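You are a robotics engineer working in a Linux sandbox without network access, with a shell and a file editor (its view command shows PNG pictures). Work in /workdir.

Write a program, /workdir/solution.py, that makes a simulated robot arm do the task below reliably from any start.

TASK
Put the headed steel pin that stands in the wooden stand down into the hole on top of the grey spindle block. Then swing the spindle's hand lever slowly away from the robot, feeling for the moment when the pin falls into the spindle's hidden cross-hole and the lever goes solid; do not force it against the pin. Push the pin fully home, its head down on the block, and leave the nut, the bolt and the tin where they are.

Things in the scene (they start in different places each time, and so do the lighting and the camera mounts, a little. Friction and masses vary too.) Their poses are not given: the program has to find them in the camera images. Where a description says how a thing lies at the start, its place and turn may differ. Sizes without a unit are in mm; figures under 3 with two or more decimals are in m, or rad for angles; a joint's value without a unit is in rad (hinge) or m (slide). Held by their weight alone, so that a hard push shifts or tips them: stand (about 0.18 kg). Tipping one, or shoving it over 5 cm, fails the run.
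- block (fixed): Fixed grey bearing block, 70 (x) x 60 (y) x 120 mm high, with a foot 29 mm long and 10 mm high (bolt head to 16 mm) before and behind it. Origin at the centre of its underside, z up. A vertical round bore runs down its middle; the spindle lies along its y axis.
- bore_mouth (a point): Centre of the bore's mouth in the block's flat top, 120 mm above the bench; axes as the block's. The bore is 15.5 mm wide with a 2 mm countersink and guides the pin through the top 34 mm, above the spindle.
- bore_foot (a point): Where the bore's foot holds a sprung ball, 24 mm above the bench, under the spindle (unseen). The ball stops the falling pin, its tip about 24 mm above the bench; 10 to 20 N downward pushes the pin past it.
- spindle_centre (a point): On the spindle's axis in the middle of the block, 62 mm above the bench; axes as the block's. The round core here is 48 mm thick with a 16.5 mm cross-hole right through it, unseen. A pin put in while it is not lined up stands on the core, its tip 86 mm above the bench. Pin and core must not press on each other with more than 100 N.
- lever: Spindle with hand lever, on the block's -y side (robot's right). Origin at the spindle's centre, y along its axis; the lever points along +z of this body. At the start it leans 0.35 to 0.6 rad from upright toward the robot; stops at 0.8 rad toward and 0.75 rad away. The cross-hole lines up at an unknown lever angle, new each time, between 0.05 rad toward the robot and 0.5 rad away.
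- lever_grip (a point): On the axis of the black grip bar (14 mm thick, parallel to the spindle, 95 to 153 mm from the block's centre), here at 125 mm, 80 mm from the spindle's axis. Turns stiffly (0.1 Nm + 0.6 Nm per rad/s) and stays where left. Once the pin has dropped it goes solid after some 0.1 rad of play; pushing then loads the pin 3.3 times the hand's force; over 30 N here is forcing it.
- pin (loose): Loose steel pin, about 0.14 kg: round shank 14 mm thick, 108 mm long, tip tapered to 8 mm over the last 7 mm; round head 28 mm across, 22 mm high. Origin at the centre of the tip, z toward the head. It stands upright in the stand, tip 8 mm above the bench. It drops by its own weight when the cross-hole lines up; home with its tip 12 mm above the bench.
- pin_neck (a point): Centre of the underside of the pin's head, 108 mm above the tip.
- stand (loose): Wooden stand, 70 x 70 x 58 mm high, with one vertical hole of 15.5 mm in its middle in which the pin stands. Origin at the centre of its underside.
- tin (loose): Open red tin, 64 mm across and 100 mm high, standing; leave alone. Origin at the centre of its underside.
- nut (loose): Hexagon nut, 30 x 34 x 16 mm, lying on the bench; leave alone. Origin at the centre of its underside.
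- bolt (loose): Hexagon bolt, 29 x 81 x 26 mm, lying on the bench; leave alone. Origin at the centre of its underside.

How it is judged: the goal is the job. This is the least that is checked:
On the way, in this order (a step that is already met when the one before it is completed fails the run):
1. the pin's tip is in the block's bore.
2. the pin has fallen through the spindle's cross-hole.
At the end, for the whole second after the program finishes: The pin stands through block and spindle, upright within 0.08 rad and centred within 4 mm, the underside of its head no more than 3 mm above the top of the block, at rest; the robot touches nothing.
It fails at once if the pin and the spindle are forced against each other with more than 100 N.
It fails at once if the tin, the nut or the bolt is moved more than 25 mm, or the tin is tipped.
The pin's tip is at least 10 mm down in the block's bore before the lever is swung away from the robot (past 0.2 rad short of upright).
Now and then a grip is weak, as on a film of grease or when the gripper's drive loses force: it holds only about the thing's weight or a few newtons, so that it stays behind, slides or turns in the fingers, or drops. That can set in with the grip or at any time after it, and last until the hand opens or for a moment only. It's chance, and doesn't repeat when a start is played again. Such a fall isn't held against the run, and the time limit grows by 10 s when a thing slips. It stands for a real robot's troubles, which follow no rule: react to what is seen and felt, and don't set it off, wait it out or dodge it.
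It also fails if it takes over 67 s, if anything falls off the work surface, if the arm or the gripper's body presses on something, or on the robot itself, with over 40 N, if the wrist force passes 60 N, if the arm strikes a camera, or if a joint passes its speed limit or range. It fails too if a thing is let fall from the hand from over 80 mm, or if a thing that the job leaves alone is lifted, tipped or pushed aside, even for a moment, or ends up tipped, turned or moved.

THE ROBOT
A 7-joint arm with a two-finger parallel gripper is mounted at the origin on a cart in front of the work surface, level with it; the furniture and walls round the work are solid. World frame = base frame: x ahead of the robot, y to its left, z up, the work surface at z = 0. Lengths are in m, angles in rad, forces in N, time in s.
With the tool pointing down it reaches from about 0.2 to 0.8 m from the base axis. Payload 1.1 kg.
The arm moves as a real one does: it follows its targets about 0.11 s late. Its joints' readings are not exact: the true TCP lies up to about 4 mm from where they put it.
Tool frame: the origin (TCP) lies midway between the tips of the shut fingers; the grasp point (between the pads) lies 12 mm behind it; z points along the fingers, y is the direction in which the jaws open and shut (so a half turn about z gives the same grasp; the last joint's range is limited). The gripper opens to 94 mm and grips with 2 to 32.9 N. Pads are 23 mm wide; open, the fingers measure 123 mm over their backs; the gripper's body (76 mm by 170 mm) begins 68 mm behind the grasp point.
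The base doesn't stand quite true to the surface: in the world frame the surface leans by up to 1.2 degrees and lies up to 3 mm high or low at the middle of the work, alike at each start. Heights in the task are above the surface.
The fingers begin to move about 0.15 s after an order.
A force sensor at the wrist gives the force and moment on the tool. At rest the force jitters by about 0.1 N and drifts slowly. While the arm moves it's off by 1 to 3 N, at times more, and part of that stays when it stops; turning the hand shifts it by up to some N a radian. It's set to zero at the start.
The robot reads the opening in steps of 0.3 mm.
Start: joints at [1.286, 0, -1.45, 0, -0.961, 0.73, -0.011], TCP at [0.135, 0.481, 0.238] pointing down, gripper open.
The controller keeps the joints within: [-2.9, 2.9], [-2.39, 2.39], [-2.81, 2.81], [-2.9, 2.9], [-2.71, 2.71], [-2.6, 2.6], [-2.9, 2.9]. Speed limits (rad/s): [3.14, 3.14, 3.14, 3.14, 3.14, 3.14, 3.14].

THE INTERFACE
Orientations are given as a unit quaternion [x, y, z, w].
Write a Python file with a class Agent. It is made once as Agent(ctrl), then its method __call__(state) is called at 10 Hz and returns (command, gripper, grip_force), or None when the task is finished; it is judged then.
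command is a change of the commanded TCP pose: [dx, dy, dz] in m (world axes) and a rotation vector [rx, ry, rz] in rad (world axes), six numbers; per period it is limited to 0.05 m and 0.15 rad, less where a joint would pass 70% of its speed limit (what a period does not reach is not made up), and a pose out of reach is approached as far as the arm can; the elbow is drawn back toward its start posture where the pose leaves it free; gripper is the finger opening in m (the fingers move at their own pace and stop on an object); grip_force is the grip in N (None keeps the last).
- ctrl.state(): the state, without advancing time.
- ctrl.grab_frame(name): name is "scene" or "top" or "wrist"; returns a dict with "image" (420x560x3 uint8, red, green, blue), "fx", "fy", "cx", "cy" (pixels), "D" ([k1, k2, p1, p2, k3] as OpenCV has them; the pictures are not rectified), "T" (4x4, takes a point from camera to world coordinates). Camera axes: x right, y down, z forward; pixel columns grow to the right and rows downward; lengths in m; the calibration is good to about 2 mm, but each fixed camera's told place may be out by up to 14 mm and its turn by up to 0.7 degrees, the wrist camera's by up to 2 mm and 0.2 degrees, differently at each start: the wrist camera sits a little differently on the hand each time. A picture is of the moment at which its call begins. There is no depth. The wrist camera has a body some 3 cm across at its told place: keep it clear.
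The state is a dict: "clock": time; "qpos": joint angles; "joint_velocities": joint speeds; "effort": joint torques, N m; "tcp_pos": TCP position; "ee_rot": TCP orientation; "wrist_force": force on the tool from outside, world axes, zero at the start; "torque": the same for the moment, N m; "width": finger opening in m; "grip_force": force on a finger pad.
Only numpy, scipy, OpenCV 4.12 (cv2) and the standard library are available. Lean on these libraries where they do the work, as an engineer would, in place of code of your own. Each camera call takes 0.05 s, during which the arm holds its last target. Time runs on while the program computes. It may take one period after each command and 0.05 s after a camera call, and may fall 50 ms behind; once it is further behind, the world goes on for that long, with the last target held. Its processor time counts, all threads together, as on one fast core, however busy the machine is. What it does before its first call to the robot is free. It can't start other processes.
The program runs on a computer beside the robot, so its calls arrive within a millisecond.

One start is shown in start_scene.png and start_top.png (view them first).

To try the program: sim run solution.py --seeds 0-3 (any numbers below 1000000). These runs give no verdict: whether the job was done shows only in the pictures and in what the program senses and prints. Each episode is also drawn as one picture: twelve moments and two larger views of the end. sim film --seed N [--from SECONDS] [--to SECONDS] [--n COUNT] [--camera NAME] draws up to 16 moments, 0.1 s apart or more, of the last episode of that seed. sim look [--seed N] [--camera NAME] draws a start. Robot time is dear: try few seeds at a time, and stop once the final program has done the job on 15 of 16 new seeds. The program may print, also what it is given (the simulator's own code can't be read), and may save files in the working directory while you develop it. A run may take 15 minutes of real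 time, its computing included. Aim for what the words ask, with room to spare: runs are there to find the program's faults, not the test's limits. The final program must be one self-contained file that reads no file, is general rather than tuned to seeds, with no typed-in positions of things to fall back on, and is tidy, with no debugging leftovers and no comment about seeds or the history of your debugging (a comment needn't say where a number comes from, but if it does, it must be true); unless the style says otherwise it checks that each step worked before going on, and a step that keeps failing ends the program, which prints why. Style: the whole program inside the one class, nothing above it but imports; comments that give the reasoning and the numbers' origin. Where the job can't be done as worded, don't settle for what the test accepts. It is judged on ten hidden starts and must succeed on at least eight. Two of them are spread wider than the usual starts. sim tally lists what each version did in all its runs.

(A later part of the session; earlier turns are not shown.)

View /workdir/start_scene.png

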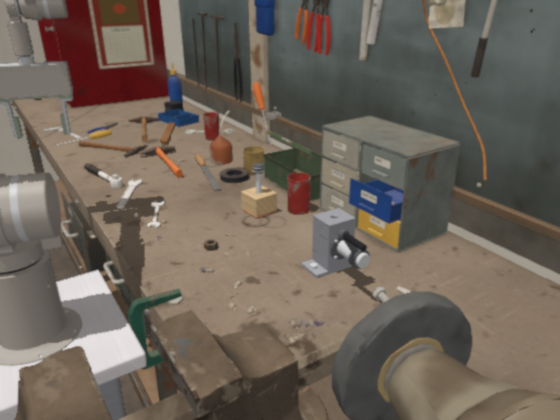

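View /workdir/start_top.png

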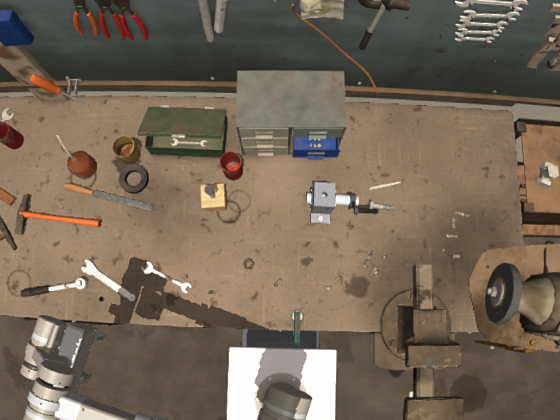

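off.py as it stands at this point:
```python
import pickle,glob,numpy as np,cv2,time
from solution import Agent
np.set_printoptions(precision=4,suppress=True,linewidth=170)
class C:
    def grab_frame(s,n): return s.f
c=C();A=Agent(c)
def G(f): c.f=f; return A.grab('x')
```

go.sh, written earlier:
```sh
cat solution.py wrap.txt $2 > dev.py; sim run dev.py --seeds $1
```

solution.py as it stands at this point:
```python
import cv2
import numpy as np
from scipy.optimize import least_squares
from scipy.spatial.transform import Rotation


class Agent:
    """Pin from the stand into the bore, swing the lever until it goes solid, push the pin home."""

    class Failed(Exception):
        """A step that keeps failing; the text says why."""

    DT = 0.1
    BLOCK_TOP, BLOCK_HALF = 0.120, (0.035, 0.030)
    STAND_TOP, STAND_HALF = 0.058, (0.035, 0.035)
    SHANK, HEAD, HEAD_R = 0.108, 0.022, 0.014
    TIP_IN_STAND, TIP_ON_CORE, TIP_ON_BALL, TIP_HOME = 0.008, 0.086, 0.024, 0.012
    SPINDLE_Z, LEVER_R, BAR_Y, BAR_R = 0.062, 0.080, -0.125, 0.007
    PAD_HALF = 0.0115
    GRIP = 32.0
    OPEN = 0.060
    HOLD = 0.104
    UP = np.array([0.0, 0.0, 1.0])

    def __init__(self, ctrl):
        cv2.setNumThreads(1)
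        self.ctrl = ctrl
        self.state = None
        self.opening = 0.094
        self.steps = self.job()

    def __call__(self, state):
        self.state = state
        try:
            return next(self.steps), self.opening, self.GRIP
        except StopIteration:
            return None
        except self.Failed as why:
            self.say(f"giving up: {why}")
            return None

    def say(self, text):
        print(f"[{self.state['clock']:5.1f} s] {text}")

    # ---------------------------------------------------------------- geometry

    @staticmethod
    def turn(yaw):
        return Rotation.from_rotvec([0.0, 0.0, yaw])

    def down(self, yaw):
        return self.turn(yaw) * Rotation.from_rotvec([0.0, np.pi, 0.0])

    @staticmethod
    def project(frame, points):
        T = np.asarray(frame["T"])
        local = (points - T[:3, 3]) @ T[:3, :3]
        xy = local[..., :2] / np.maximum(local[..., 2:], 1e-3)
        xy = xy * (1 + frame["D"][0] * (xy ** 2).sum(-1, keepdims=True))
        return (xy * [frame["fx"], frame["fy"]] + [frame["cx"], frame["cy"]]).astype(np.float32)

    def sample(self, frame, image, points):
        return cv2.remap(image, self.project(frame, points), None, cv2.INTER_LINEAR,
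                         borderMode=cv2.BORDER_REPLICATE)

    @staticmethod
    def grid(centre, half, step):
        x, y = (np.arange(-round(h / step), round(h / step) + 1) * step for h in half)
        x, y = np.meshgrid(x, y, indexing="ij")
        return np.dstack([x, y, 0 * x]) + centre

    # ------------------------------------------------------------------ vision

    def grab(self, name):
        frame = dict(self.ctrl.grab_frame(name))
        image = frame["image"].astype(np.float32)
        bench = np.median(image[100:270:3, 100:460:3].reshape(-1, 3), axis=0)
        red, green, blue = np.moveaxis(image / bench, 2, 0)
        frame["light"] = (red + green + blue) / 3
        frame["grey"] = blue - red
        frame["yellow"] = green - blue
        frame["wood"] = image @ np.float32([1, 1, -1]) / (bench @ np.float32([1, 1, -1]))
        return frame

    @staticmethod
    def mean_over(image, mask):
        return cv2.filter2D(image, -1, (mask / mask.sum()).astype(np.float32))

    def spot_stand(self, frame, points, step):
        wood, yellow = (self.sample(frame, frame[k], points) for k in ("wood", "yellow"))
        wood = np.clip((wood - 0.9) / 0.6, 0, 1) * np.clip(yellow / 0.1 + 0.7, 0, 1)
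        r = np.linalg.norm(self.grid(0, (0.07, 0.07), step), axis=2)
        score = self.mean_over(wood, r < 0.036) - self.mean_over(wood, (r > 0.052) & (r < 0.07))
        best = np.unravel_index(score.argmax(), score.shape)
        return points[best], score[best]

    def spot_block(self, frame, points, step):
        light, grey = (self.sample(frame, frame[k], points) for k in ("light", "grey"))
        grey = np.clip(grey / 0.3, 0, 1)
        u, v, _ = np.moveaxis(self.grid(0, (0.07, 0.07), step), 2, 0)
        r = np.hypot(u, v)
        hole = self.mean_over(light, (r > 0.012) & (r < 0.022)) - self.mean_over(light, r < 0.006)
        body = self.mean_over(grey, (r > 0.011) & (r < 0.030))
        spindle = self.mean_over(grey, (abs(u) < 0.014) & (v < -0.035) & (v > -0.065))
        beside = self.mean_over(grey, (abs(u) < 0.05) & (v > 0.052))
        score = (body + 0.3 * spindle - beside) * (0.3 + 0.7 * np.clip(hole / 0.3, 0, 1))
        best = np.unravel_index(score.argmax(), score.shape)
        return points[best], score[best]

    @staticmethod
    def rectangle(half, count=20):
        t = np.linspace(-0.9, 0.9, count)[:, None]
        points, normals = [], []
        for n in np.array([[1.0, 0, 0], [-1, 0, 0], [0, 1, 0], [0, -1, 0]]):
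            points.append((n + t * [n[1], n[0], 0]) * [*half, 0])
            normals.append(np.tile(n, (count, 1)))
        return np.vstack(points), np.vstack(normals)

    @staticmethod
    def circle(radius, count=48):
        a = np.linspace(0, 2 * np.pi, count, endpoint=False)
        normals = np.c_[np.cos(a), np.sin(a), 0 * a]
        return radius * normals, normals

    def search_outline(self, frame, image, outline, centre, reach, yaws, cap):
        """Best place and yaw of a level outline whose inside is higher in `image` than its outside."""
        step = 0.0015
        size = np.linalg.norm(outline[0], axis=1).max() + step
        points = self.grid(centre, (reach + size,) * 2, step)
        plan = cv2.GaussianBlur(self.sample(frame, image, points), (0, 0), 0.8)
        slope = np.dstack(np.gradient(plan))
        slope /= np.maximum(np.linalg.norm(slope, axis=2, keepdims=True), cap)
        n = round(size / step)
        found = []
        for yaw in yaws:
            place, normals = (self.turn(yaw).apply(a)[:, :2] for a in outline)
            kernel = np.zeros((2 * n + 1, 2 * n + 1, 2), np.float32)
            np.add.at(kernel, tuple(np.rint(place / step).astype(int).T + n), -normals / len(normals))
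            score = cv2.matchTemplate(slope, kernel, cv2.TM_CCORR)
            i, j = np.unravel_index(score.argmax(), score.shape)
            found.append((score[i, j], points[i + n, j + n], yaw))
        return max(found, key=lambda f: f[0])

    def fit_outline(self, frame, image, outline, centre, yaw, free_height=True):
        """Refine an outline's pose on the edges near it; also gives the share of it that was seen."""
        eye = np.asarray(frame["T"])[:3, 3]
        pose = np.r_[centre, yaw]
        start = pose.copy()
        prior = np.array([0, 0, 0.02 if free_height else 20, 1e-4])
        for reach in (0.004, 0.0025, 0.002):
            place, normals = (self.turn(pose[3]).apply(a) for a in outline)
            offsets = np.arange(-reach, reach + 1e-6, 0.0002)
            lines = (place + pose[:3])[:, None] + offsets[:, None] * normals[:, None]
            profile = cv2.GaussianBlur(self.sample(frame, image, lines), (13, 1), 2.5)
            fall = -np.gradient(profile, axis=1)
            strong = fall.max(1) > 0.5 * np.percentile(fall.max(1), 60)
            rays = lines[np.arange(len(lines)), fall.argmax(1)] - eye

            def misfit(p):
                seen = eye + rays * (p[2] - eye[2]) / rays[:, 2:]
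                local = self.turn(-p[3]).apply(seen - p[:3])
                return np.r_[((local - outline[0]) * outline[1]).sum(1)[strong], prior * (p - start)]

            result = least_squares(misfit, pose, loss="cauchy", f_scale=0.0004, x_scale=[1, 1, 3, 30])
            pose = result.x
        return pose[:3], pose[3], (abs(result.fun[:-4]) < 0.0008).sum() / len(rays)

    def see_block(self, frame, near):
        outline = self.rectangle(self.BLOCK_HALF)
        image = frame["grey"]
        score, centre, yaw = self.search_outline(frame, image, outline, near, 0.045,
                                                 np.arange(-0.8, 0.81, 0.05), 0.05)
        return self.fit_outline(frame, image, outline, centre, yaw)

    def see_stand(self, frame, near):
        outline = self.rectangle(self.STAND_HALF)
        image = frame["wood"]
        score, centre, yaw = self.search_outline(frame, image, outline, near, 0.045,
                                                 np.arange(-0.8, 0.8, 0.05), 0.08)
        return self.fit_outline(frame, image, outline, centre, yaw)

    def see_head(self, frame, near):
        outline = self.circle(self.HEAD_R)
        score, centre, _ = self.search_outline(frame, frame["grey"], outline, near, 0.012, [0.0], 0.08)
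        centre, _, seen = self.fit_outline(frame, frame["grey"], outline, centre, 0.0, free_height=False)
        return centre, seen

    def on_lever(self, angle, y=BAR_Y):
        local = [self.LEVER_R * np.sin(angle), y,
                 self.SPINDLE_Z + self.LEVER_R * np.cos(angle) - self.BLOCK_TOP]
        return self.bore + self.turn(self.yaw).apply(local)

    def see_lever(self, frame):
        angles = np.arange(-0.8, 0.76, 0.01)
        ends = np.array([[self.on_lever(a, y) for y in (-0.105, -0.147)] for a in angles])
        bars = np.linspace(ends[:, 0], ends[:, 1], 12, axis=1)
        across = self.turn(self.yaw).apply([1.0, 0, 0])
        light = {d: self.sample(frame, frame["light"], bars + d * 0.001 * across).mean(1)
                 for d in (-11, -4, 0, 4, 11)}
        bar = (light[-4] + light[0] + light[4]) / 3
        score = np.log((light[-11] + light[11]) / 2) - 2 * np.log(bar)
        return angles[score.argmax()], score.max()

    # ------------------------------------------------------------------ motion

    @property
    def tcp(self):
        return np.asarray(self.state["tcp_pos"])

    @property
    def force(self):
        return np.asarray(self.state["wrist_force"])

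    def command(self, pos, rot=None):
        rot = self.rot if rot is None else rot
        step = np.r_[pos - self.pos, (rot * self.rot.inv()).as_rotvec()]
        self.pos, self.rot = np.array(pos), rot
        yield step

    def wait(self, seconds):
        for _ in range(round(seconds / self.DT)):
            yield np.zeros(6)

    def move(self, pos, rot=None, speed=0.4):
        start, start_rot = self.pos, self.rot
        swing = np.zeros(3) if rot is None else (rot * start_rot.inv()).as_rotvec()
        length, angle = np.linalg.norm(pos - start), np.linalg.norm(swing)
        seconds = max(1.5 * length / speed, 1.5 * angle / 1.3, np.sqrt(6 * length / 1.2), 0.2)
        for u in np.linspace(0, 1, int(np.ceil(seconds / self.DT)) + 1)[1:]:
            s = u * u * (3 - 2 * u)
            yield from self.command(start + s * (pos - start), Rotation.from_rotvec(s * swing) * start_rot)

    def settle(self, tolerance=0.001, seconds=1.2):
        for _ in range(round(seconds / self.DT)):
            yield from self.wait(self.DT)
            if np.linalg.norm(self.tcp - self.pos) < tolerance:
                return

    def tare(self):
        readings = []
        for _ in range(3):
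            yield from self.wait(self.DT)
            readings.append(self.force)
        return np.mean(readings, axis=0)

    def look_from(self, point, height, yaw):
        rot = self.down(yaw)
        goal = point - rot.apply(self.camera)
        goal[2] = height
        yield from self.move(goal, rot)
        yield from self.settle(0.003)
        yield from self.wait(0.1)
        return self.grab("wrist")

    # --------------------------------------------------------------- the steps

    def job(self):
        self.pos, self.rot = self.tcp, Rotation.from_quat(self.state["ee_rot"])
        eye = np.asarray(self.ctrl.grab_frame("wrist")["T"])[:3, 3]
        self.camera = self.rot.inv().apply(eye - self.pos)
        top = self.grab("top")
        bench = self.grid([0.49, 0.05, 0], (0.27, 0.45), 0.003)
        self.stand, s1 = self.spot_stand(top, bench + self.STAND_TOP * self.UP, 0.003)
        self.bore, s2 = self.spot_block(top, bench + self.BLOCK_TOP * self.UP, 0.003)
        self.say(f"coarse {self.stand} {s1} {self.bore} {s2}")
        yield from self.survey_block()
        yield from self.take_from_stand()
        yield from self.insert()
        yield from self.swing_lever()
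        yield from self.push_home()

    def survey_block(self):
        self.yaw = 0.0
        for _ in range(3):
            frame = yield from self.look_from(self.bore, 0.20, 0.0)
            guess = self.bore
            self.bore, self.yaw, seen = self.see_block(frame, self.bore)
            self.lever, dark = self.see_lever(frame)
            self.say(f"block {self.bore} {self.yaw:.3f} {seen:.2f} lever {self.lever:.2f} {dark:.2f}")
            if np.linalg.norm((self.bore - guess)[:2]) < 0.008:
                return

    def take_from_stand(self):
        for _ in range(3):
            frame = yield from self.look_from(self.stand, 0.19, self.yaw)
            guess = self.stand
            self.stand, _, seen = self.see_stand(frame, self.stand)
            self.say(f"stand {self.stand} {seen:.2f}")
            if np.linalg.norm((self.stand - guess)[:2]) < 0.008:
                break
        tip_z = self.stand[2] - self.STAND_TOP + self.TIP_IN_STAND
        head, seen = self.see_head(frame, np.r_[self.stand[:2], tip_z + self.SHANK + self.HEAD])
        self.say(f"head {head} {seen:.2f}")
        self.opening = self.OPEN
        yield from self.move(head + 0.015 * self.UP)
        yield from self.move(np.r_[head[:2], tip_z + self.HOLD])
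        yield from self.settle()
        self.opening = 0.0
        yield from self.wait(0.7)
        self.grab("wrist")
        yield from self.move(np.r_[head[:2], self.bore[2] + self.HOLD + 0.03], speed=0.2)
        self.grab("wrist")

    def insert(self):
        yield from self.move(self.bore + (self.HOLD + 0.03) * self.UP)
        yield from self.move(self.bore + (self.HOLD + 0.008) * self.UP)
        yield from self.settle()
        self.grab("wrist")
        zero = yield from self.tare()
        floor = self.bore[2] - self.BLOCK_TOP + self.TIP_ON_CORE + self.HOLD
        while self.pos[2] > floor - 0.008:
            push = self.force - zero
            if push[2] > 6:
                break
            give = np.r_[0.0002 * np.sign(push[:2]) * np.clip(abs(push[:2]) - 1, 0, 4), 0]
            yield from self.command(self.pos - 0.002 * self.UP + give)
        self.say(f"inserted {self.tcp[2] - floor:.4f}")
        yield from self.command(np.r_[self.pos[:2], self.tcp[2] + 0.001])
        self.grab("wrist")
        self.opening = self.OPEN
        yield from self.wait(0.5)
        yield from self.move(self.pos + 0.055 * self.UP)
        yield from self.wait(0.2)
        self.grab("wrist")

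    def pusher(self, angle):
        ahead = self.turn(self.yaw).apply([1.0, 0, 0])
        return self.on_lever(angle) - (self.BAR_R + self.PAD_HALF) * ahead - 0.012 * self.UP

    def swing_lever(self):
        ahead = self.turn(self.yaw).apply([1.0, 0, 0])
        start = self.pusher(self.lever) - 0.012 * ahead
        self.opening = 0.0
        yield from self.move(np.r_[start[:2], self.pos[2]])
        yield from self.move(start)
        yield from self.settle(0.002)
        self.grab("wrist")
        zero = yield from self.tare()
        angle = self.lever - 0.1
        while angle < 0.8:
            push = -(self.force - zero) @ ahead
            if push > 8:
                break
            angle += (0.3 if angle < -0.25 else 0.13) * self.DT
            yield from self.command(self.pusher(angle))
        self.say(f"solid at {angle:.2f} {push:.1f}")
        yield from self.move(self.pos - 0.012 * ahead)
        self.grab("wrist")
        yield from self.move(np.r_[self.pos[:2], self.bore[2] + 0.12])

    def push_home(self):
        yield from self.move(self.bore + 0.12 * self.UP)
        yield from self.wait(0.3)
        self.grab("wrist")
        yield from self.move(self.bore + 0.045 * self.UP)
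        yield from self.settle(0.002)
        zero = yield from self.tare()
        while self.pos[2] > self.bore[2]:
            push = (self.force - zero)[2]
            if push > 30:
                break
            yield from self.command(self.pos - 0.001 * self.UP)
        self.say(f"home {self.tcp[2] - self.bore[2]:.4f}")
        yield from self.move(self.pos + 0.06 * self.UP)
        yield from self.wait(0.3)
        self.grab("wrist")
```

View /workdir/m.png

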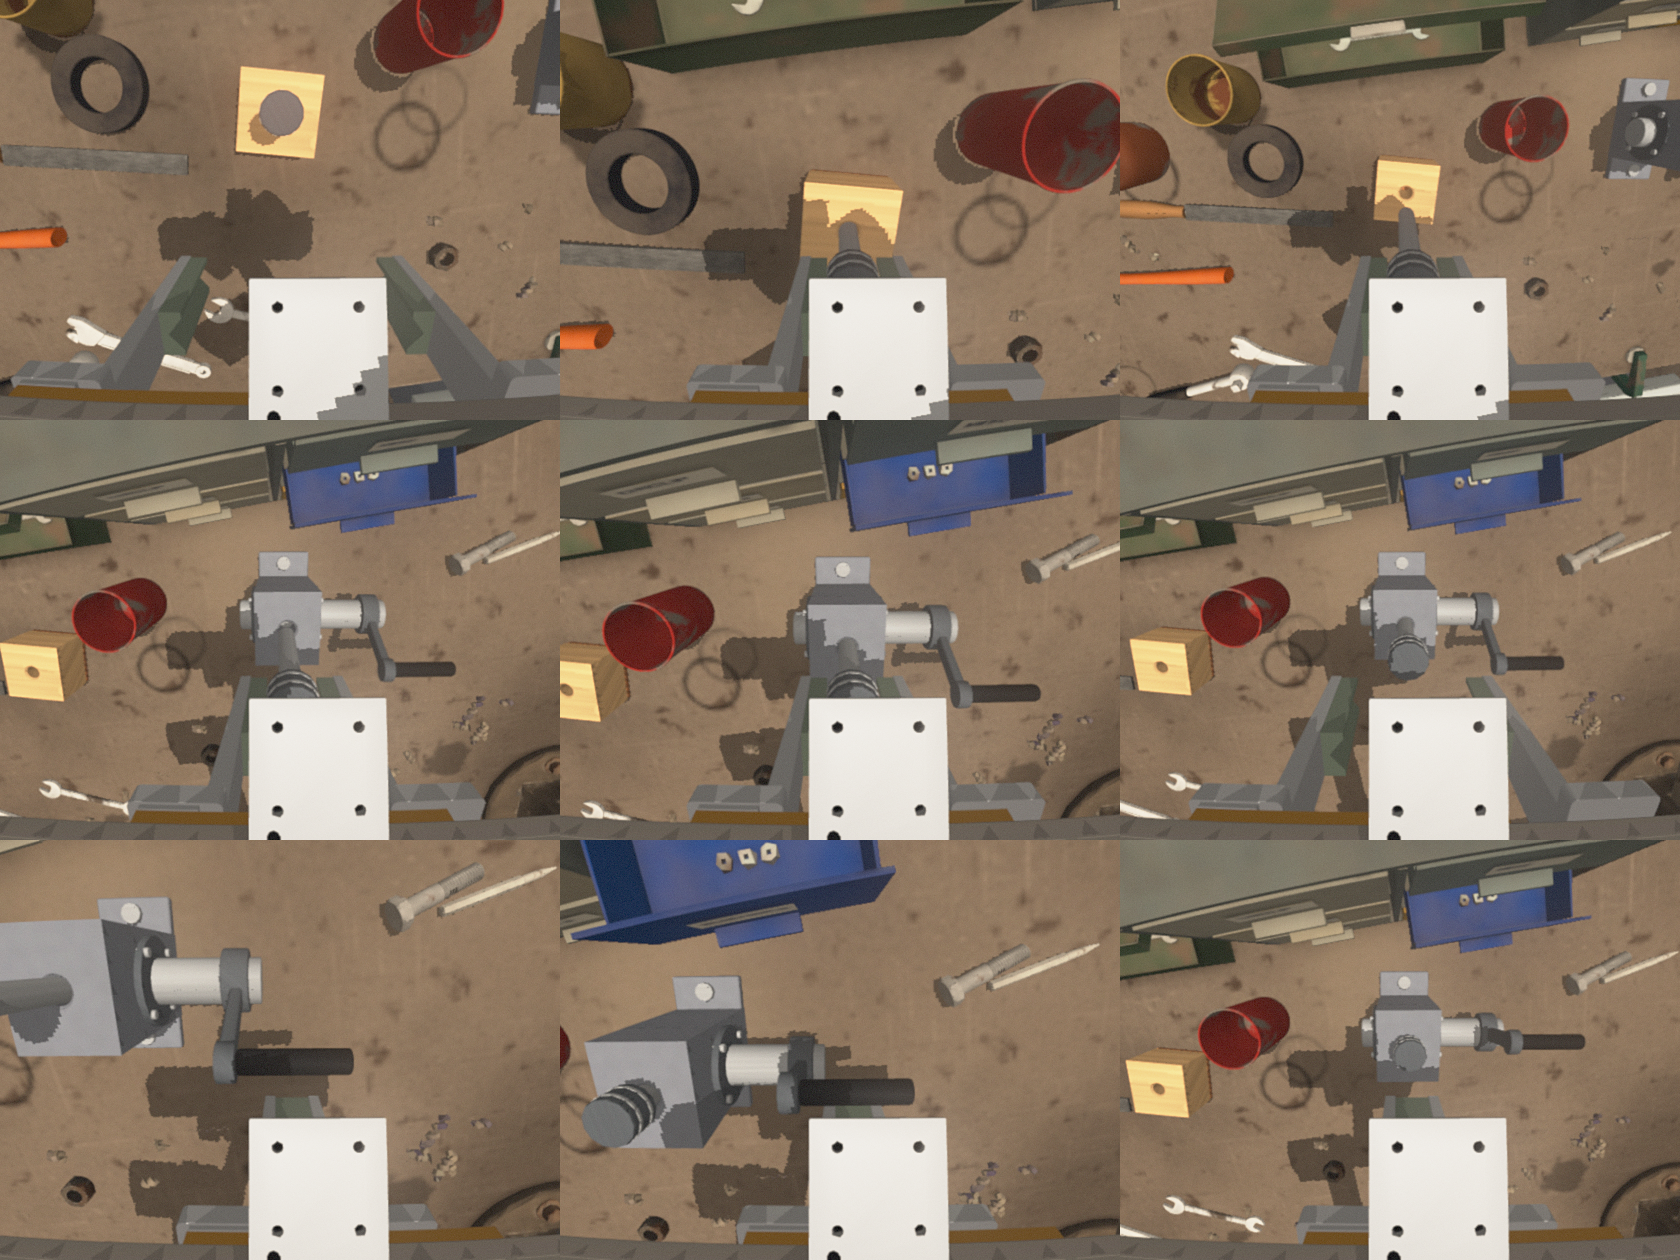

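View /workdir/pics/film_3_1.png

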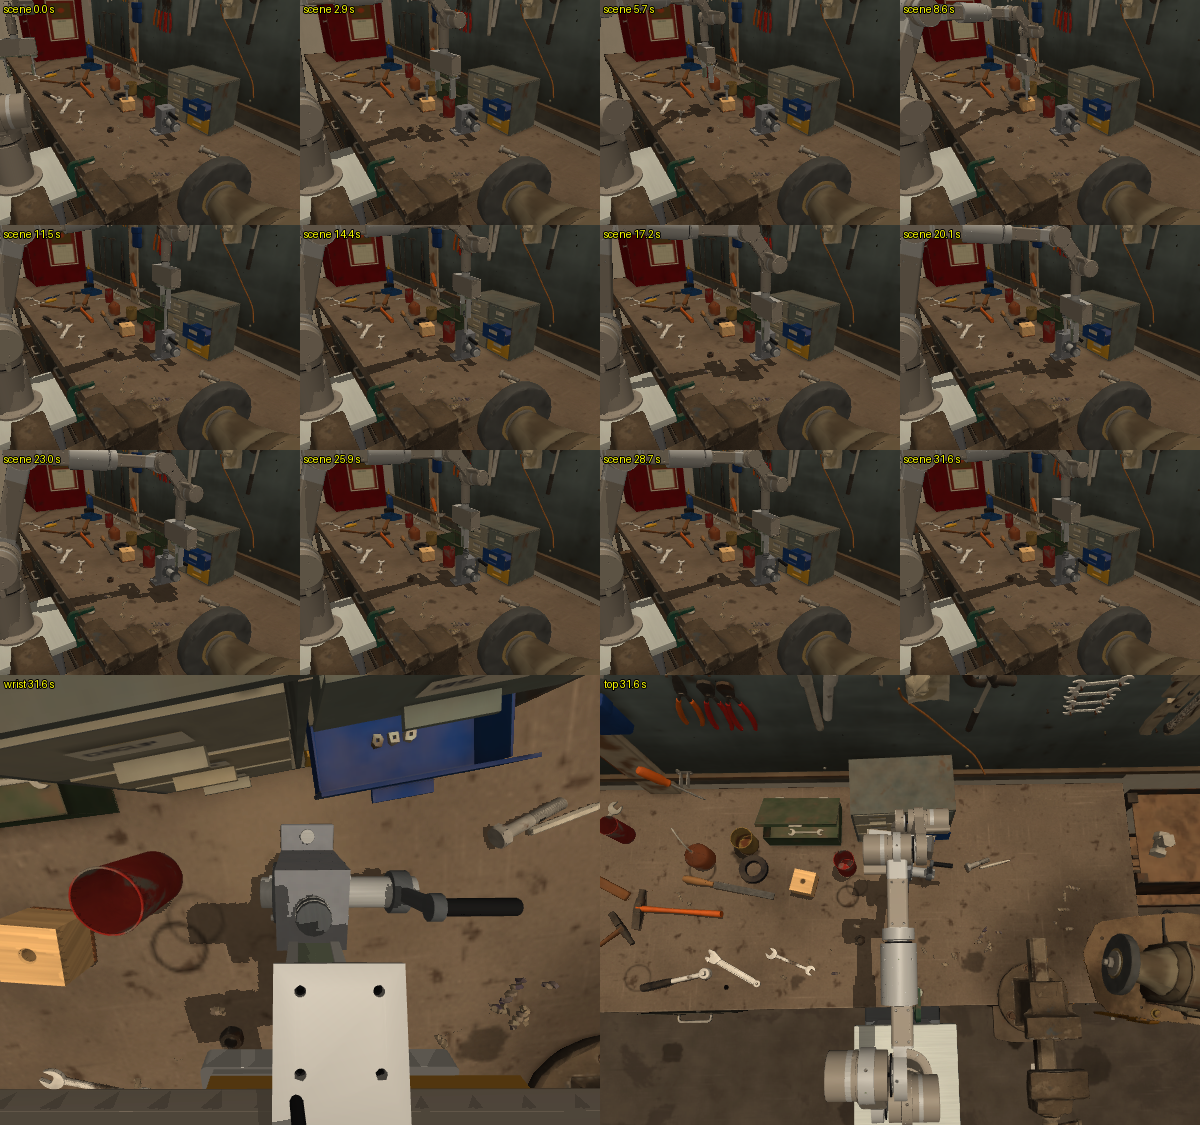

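```bash
cd /workdir; python3 - <<'E'
from off import *
F,L,M,V=pickle.load(open('d/r_278654.pkl','rb'))
ims=[]
for i in (6,7,9):
    f=G(F[i]);p=np.clip(f['grey']/f['light']/.3,0,1)
    im=np.vstack([f['image'][170:290,230:350,::-1],np.dstack([p[170:290,230:350]*255]*3).astype(np.uint8)])
    ims.append(cv2.resize(im,None,fx=5,fy=5,interpolation=cv2.INTER_NEAREST))
cv2.imwrite('m.png',np.hstack(ims))
E
```

View /workdir/m.png

```text
<stdin>:5: RuntimeWarning: invalid value encountered in divide
```

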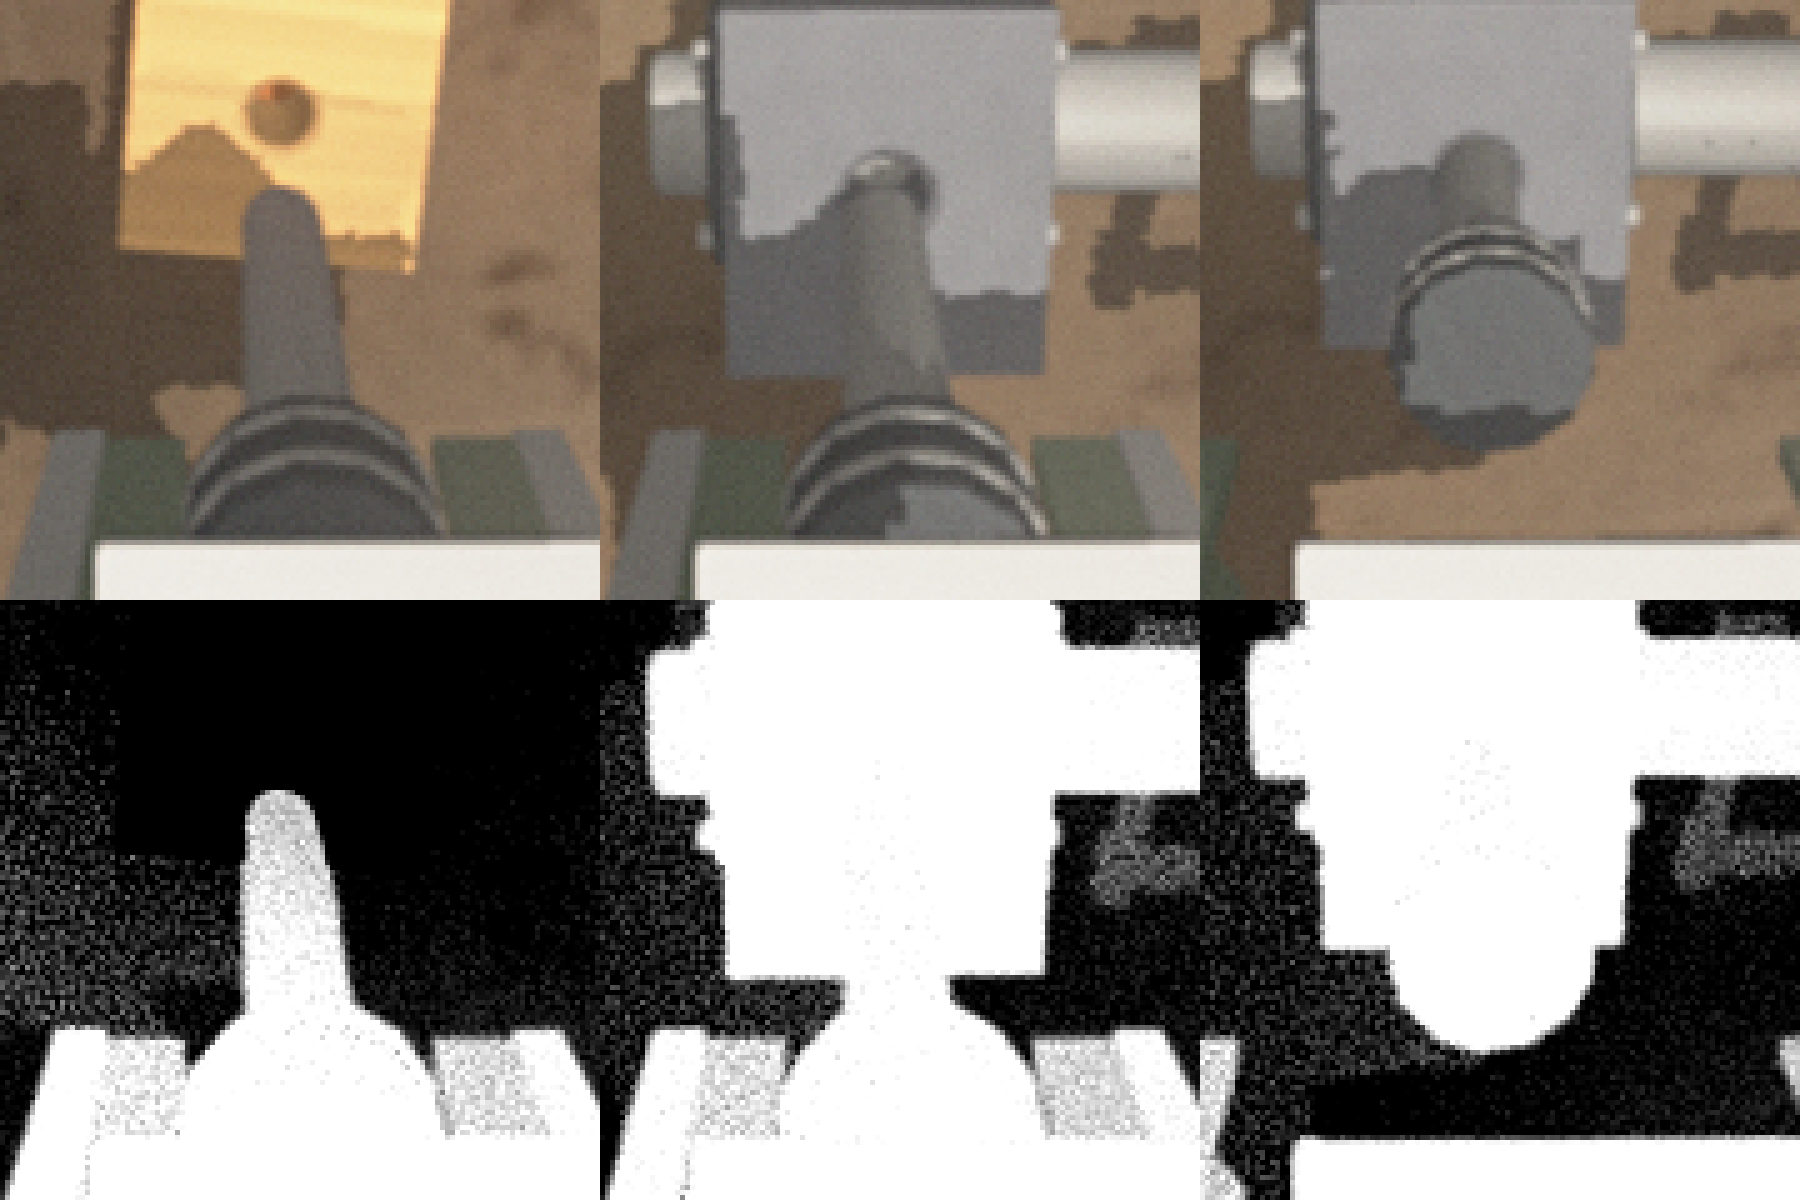

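```bash
cd /workdir; python3 - <<'E'
s=open('solution.py').read()
s=s.replace("import least_squares","import least_squares, minimize")
s=s.replace('''    DT = 0.1
''','''    class Setback(Exception):
        """The pin is not where it should be; it has to be found and taken again."""

    DT = 0.1
''')
s=s.replace("HOLD = 0.104","HOLD = 0.100").replace("PAD_HALF = 0.0115","FINGER_HALF = 0.009")
s=s.replace("        self.opening = 0.094\n","        self.opening = 0.094\n        self.holding = False\n")
s=s.replace('''        frame["yellow"]''','''        frame["steel"] = np.clip(frame["grey"] / (0.3 * frame["light"] + 0.01), 0, 1)
        frame["yellow"]''')
s=s.replace('''    def on_lever(''','''    def silhouette(self, frame, head, axis, parts):
        """Mask of a pin with its head's centre at `head` and its tip along `axis`."""
        side = np.cross(axis, [0.0, 1.0, 0.0])
        side /= np.linalg.norm(side)
        ring = self.RING @ np.array([side, np.cross(axis, side)])
        mask = np.zeros(frame["steel"].shape, np.uint8)
        for part in parts:
            rims = np.vstack([head + along * axis + radius * ring for along, radius in part])
            hull = cv2.convexHull(np.rint(16 * self.project(frame, rims)).astype(np.int32))
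            cv2.fillConvexPoly(mask, hull, 255, cv2.LINE_8, 4)
        return mask

    def see_held_pin(self, frame):
        view = dict(frame, T=self.camera)
        evidence = frame["steel"] - 0.5
        evidence[int(self.project(view, np.zeros(3))[1]):] = 0

        def pose(p):
            return np.array([0.0, p[2], p[1]]), np.array([-np.sin(p[0]), 0.0, np.cos(p[0])])

        def mask(p):
            return self.silhouette(view, *pose(p), (self.HEAD_SHAPE, self.SHANK_SHAPE))

        def cost(p):
            m = mask(p)
            return -cv2.mean(evidence, m)[0] * cv2.countNonZero(m)

        tilts = np.r_[np.arange(-0.3, 0.3, 0.03), np.arange(0.3, 1.2, 0.06)]
        start = np.array(min(([t, z, 0.0] for t in tilts for z in np.arange(-0.024, 0.012, 0.006)), key=cost))
        simplex = start + np.vstack([np.zeros(3), np.diag([0.03, 0.004, 0.002])])
        best = minimize(cost, start, method="Nelder-Mead", options={"initial_simplex": simplex, "maxfev": 120}).x
        head, axis = pose(best)
        inside = (mask(best) > 0) & (evidence != 0)
        return head + self.HEAD_TO_TIP * axis, best[0], (evidence[inside] > 0).mean() if inside.any() else 0.0

    def pin_stands_in_bore(self, frame):
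        head = self.bore + (self.TIP_ON_CORE + self.HEAD_TO_TIP - self.BLOCK_TOP) * self.UP
        return cv2.mean(frame["steel"], self.silhouette(frame, head, -self.UP, [self.HEAD_SHAPE]))[0]

    def on_lever(''')
s=s.replace('''    GRIP = 32.0
''','''    HEAD_TO_TIP = SHANK + HEAD / 2
    HEAD_SHAPE = ((-0.011, 0.0135), (0.011, 0.0135))
    SHANK_SHAPE = ((0.011, 0.0067), (0.112, 0.0067), (0.119, 0.0037))
    RING = np.c_[np.cos(np.arange(16) * np.pi / 8), np.sin(np.arange(16) * np.pi / 8)]
    GRIP = 32.0
''')
s=s.replace('''        yield step

''','''        yield step
        if self.holding and self.state["width"] < 0.02:
            raise self.Setback("the pin slipped out of the fingers")

''')
s=s.replace("            yield np.zeros(6)\n","            yield from self.command(self.pos)\n")
s=s.replace("rot.apply(self.camera)","rot.apply(self.camera[:3, 3])")
s=s[:s.index("    def job(self)")]+'''    def job(self):
        self.pos, self.rot = self.tcp, Rotation.from_quat(self.state["ee_rot"])
        hand = np.eye(4)
        hand[:3, :3], hand[:3, 3] = self.rot.as_matrix(), self.pos
        self.camera = np.linalg.inv(hand) @ self.ctrl.grab_frame("wrist")["T"]
        top = self.grab("top")
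        self.grab("scene")
        bench = self.grid([0.49, 0.05, 0], (0.27, 0.45), 0.003)
        self.stand, s1 = self.spot_stand(top, bench + self.STAND_TOP * self.UP, 0.003)
        self.bore, s2 = self.spot_block(top, bench + self.BLOCK_TOP * self.UP, 0.003)
        self.say(f"coarse {self.stand} {s1:.2f} {self.bore} {s2:.2f}")
        yield from self.survey_block()
        for _ in range(3):
            try:
                yield from self.take_from_stand()
                yield from self.insert()
                break
            except self.Setback as why:
                self.say(str(why))
                self.holding, self.opening = False, self.OPEN
                self.grab("wrist")
                yield from self.move(np.r_[self.pos[:2], 0.26])
        else:
            raise self.Failed("the pin could not be put into the bore")
        for way in (1, -1, 1):
            yield from self.swing_lever(way)
            if (yield from self.push_home()):
                self.say("the pin is home")
                return
        raise self.Failed("the pin does not go home")

    def survey_block(self):
        self.yaw = 0.0
        for _ in range(3):
            frame = yield from self.look_from(self.bore, 0.20, 0.0)
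            guess = self.bore
            self.bore, self.yaw, seen = self.see_block(frame, self.bore)
            self.lever, dark = self.see_lever(frame)
            self.say(f"block {self.bore} {self.yaw:.3f} {seen:.2f} lever {self.lever:.2f} {dark:.2f}")
            if np.linalg.norm((self.bore - guess)[:2]) < 0.008:
                return

    def take_from_stand(self):
        for _ in range(3):
            frame = yield from self.look_from(self.stand, 0.19, self.yaw)
            guess = self.stand
            self.stand, _, seen = self.see_stand(frame, self.stand)
            self.say(f"stand {self.stand} {seen:.2f}")
            if np.linalg.norm((self.stand - guess)[:2]) < 0.008:
                break
        tip_z = self.stand[2] - self.STAND_TOP + self.TIP_IN_STAND
        head, seen = self.see_head(frame, np.r_[self.stand[:2], tip_z + self.SHANK + self.HEAD])
        self.say(f"head {head} {seen:.2f}")
        if seen < 0.3:
            self.grab("top");self.grab("scene")
            raise self.Failed("no pin in the stand")
        self.opening = self.OPEN
        yield from self.move(head + 0.015 * self.UP)
        yield from self.move(np.r_[head[:2], tip_z + self.HOLD])
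        yield from self.settle()
        yield from self.close_on_head()
        yield from self.move(np.r_[head[:2], self.bore[2] + self.HOLD + 0.035], speed=0.2)

    def close_on_head(self):
        self.opening = 0.0
        yield from self.wait(0.6)
        self.say(f"grip {self.state['width']:.4f} {self.state['grip_force']:.1f}")
        if not 0.024 < self.state["width"] < 0.031:
            raise self.Setback("the fingers did not close on the pin's head")
        self.holding = True

    def insert(self):
        upright = self.down(self.yaw)
        for _ in range(3):
            beside = self.bore + self.turn(self.yaw).apply([-0.05, 0.0, self.HOLD + 0.035])
            yield from self.move(beside)
            yield from self.wait(0.1)
            tip, tilt, seen = self.see_held_pin(self.grab("wrist"))
            self.say(f"held {tip} {tilt:.3f} {seen:.2f}")
            rot = upright * Rotation.from_rotvec([0.0, tilt, 0.0])
            mouth = self.bore - rot.apply(tip)
            yield from self.move(mouth + 0.012 * self.UP, rot)
            yield from self.settle(0.0015)
            depth = yield from self.lower_into_bore(mouth)
            self.say(f"depth {depth:.4f}")
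            if depth > 0.018:
                break
            self.grab("wrist")
            yield from self.move(np.r_[self.pos[:2], mouth[2] + 0.03])
        else:
            raise self.Failed("the pin does not enter the bore")
        self.holding, self.opening = False, self.OPEN
        yield from self.wait(0.5)
        yield from self.move(np.r_[self.pos[:2], self.bore[2] + 0.125])
        yield from self.move(np.r_[self.pusher(self.lever, 1, 0.012)[:2], self.pos[2]], upright)
        yield from self.wait(0.2)
        up = self.pin_stands_in_bore(self.grab("wrist"))
        self.say(f"up {up:.2f}")
        if up < 0.6:
            raise self.Setback("the pin does not stand in the bore")

    def lower_into_bore(self, mouth):
        zero = yield from self.tare()
        loads = []
        while mouth[2] - self.pos[2] < 0.046:
            push = self.force - zero
            loads.append((mouth[2] - self.tcp[2], push[2]))
            if push[2] > 7:
                break
            give = 0.00015 * np.sign(push[:2]) * np.clip(abs(push[:2]) - 1, 0, 5)
            yield from self.command(self.pos + np.r_[give, -0.002])
        yield from self.command(np.r_[self.pos[:2], self.tcp[2] + 0.001])
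        if push[2] > 7:
            return loads[-1][0]
        return max(depth for depth, load in loads if load < 0.8)

    def pusher(self, angle, way, gap=0.0):
        ahead = way * self.turn(self.yaw).apply([1.0, 0, 0])
        return self.on_lever(angle) - (self.BAR_R + self.FINGER_HALF + gap) * ahead - 0.012 * self.UP

    def swing_lever(self, way):
        ahead = way * self.turn(self.yaw).apply([1.0, 0, 0])
        angle = self.lever - way * 0.15
        start = self.pusher(angle, way)
        self.opening = 0.0
        yield from self.move(np.r_[start[:2], self.pos[2]])
        yield from self.move(start)
        yield from self.settle(0.002)
        zero = yield from self.tare()
        push = 0
        while push < 8 and way * angle < (0.75 if way > 0 else 0.25):
            angle += way * 0.015
            yield from self.command(self.pusher(angle, way))
            push = (zero - self.force) @ ahead
        bar = self.tcp + (self.BAR_R + self.FINGER_HALF) * ahead - self.bore
        self.lever = np.arcsin(np.clip(way * bar @ ahead / self.LEVER_R, -1, 1))
        self.say(f"solid at {self.lever:.2f} {push:.1f}")
        yield from self.move(self.pos - 0.015 * ahead)
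        yield from self.move(np.r_[self.pos[:2], self.bore[2] + 0.115])

    def push_home(self):
        yield from self.move(self.bore + 0.11 * self.UP)
        yield from self.settle(0.002)
        zero = yield from self.tare()
        home = self.bore[2] + self.HEAD
        push = 0
        while self.pos[2] > home - 0.02:
            height = self.tcp[2] - home
            if push > (28 if height < 0.02 else 10):
                break
            yield from self.command(self.pos - (0.003 if height > 0.028 and push < 3 else 0.0012) * self.UP)
            push = (self.force - zero)[2]
        height = self.tcp[2] - home
        self.say(f"home {height:.4f} {push:.1f}")
        yield from self.move(self.bore + 0.115 * self.UP)
        yield from self.wait(0.3)
        self.grab("wrist")
        return push > 28 and abs(height) < 0.006
'''
open('solution.py','w').write(s)
E
python3 - <<'E'
from off import *
from scipy.spatial.transform import Rotation as R
F,L,M,V=pickle.load(open('d/r_278654.pkl','rb'))
st=F[7]['st'];H=np.eye(4);H[:3,:3]=R.from_quat(st['ee_rot']).as_matrix();H[:3,3]=st['tcp_pos'];A.camera=np.linalg.inv(H)@F[7]['T'];print(A.camera)
f=G(F[6]);t=time.time();print(A.see_held_pin(f),time.time()-t)
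E
```

```text
[[ 0.0002  0.9512  0.3086 -0.0835]
 [-1.      0.0001  0.0001  0.0096]
 [ 0.0001 -0.3086  0.9512 -0.1528]
 [ 0.      0.      0.      1.    ]]
(array([0.0022, 0.0014, 0.1067]), np.float64(-0.01887771497897838), np.float64(0.9902845246356696)) 0.15644526481628418
```

```bash
cd /workdir; sh go.sh 2-7
```

```text
seed 2: ran (30.19 s, 1.79 s of it while the program computed)
  peaks (forces smoothed over 0.04 s; joint_speed as a share of its limit): {'wrist_N': 2.49, 'joint_speed': 0.49}
  printed:
    [  0.0 s] coarse [0.574 0.293 0.058] 0.56 [ 0.595 -0.04   0.12 ] 1.18
    [  3.0 s] block [ 0.5793 -0.0468  0.125 ] -0.145 0.65 lever -0.39 1.91
    [  3.8 s] block [ 0.5844 -0.0475  0.1242] -0.146 0.65 lever -0.47 1.98
    [  5.8 s] stand [0.5575 0.2882 0.0708] 1.00
    [  6.5 s] stand [0.5573 0.2882 0.0709] 1.00
    [  6.5 s] head [0.5578 0.286  0.1509] 0.44
    [  8.9 s] grip 0.0273 31.9
    [ 11.4 s] held [-0.0978  0.0025  0.051 ] 0.965 0.81
    [ 16.1 s] depth 0.0411
    [ 18.6 s] up 0.14
    [ 18.6 s] the pin does not stand in the bore
    [ 21.0 s] stand [0.555  0.2872 0.0709] 1.00
    [ 21.0 s] head [0.5542 0.2898 0.1509] 0.50
    [ 23.4 s] grip 0.0006 0.0
    [ 23.4 s] the fingers did not close on the pin's head
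    [ 25.6 s] stand [0.5549 0.2872 0.0709] 1.00
    [ 25.6 s] head [0.5527 0.29   0.1509] 0.52
    [ 27.9 s] grip 0.0006 0.0
    [ 27.9 s] the fingers did not close on the pin's head
    [ 28.9 s] giving up: the pin could not be put into the bore
    d/r_271950.pkl
seed 3: ran (28.96 s, 1.11 s of it while the program computed)
  peaks (forces smoothed over 0.04 s; joint_speed as a share of its limit): {'wrist_N': 2.54, 'joint_speed': 0.49}
  printed:
    [  0.0 s] coarse [0.46  0.293 0.058] 0.58 [0.589 0.023 0.12 ] 1.21
    [  2.7 s] block [0.5876 0.0283 0.1262] -0.084 0.70 lever -0.57 2.28
    [  4.5 s] stand [0.4544 0.3019 0.0714] 0.76
    [  5.3 s] stand [0.4543 0.302  0.0717] 0.74
    [  5.3 s] head [0.454  0.3015 0.1517] 0.65
    [  7.6 s] grip 0.0273 32.0
    [ 10.0 s] held [-0.0979  0.0019  0.0511] 0.966 0.83
    [ 14.9 s] depth 0.0411
    [ 17.4 s] up 0.14
    [ 17.4 s] the pin does not stand in the bore
    [ 19.7 s] stand [0.4522 0.3014 0.0713] 0.72
    [ 19.7 s] head [0.4565 0.3023 0.1513] 0.35
    [ 22.3 s] grip 0.0006 0.0
    [ 22.3 s] the fingers did not close on the pin's head
    [ 24.5 s] stand [0.4522 0.3015 0.0713] 0.74
    [ 24.5 s] head [0.4546 0.3026 0.1513] 0.48
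    [ 26.7 s] grip 0.0006 0.0
    [ 26.7 s] the fingers did not close on the pin's head
    [ 27.7 s] giving up: the pin could not be put into the bore
    d/r_286267.pkl
seed 4: ran (21.77 s, 1.23 s of it while the program computed)
  peaks (forces smoothed over 0.04 s; joint_speed as a share of its limit): {'wrist_N': 2.28, 'joint_speed': 0.48}
  printed:
    [  0.0 s] coarse [0.427 0.335 0.058] 0.48 [0.544 0.104 0.12 ] 1.30
    [  2.6 s] block [0.5607 0.098  0.126 ] 0.154 0.59 lever -0.62 1.82
    [  3.2 s] block [0.5576 0.0973 0.1251] 0.157 0.71 lever -0.57 1.81
    [  4.9 s] stand [0.4338 0.3294 0.0683] 1.00
    [  5.7 s] stand [0.4338 0.3293 0.0683] 1.00
    [  5.7 s] head [0.4338 0.3286 0.1483] 0.73
    [  7.9 s] grip 0.0273 32.0
    [ 10.3 s] held [-0.1008  0.0019  0.0512] 1.011 0.80
    [ 15.3 s] depth 0.0412
    [ 17.8 s] up 0.11
    [ 17.8 s] the pin does not stand in the bore
    [ 20.0 s] stand [0.4315 0.3282 0.0685] 1.00
    [ 20.0 s] head [0.4461 0.3428 0.1485] 0.25
    [ 20.0 s] giving up: no pin in the stand
    d/r_282482.pkl
seed 5: ran (27.25 s, 0.95 s of it while the program computed)
  peaks (forces smoothed over 0.04 s; joint_speed as a share of its limit): {'wrist_N': 2.37, 'joint_speed': 0.4}
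  printed:
    [  0.0 s] coarse [0.601 0.266 0.058] 0.56 [0.505 0.038 0.12 ] 1.30
    [  2.6 s] block [0.5015 0.0399 0.1246] 0.316 0.56 lever -0.35 2.12
    [  4.2 s] stand [0.6008 0.27   0.0699] 0.93
    [  4.2 s] head [0.6011 0.2687 0.1499] 0.71
    [  6.4 s] grip 0.0278 5.4
    [  6.9 s] the pin slipped out of the fingers
    [  8.9 s] stand [0.6008 0.2701 0.0698] 0.90
    [  8.9 s] head [0.6008 0.2689 0.1498] 0.77
    [ 11.1 s] grip 0.0273 31.9
    [ 13.5 s] held [-0.0962  0.0019  0.0538] 0.942 0.81
    [ 18.3 s] depth 0.0411
    [ 20.7 s] up 0.10
    [ 20.7 s] the pin does not stand in the bore
    [ 22.7 s] stand [0.5982 0.2706 0.0699] 0.93
    [ 22.7 s] head [0.6109 0.28   0.1499] 0.35
    [ 25.0 s] grip 0.0006 0.0
    [ 25.0 s] the fingers did not close on the pin's head
    [ 25.9 s] giving up: the pin could not be put into the bore
    d/r_259424.pkl
seed 6: ran (27.48 s, 0.88 s of it while the program computed)
  peaks (forces smoothed over 0.04 s; joint_speed as a share of its limit): {'wrist_N': 2.33, 'joint_speed': 0.41}
  printed:
    [  0.0 s] coarse [0.502 0.287 0.058] 0.63 [0.544 0.077 0.12 ] 1.26
    [  2.5 s] block [0.5451 0.073  0.1279] 0.013 0.59 lever -0.36 2.15
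    [  4.0 s] stand [0.5006 0.2902 0.0705] 1.00
    [  4.0 s] head [0.5006 0.2884 0.1505] 0.62
    [  6.3 s] grip 0.0273 32.0
    [  8.6 s] held [-0.0971  0.0014  0.0526] 0.954 0.82
    [ 13.3 s] depth 0.0411
    [ 15.8 s] up 0.12
    [ 15.8 s] the pin does not stand in the bore
    [ 17.8 s] stand [0.4995 0.287  0.0706] 1.00
    [ 17.8 s] head [0.5114 0.299  0.1506] 0.44
    [ 20.7 s] grip 0.0006 0.0
    [ 20.7 s] the fingers did not close on the pin's head
    [ 22.9 s] stand [0.4995 0.2869 0.0706] 1.00
    [ 22.9 s] head [0.5109 0.2979 0.1506] 0.50
    [ 25.2 s] grip 0.0006 0.0
    [ 25.2 s] the fingers did not close on the pin's head
    [ 26.2 s] giving up: the pin could not be put into the bore
    d/r_263668.pkl
seed 7: ran (26.77 s, 0.77 s of it while the program computed)
  peaks (forces smoothed over 0.04 s; joint_speed as a share of its limit): {'wrist_N': 2.55, 'joint_speed': 0.47}
  printed:
    [  0.0 s] coarse [0.478 0.404 0.058] 0.62 [0.553 0.164 0.12 ] 1.30
    [  2.2 s] block [0.5579 0.162  0.1294] 0.222 0.55 lever -0.48 2.06
    [  3.7 s] stand [0.4716 0.4045 0.0722] 1.00
    [  3.7 s] head [0.4719 0.4036 0.1522] 0.73
    [  6.0 s] grip 0.0273 32.0
    [  8.3 s] held [-0.0937  0.002   0.0536] 0.906 0.83
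    [ 13.0 s] depth 0.0405
    [ 15.4 s] up 0.11
    [ 15.4 s] the pin does not stand in the bore
    [ 17.4 s] stand [0.4692 0.4034 0.0719] 0.99
    [ 17.4 s] head [0.4681 0.4047 0.1519] 0.46
    [ 20.0 s] grip 0.0006 0.0
    [ 20.0 s] the fingers did not close on the pin's head
    [ 22.3 s] stand [0.4692 0.4034 0.0719] 0.99
    [ 22.3 s] head [0.4704 0.4046 0.1519] 0.33
    [ 24.5 s] grip 0.0006 0.0
    [ 24.5 s] the fingers did not close on the pin's head
    [ 25.5 s] giving up: the pin could not be put into the bore
    d/r_277962.pkl
seed 2 drawn, picture: /workdir/pics/film_9_2.png
seed 3 drawn, picture: /workdir/pics/film_9_3.png
seed 4 drawn, picture: /workdir/pics/film_9_4.png
seed 5 drawn, picture: /workdir/pics/film_9_5.png
seed 6 drawn, picture: /workdir/pics/film_9_6.png
seed 7 drawn, picture: /workdir/pics/film_9_7.png
6 run
```

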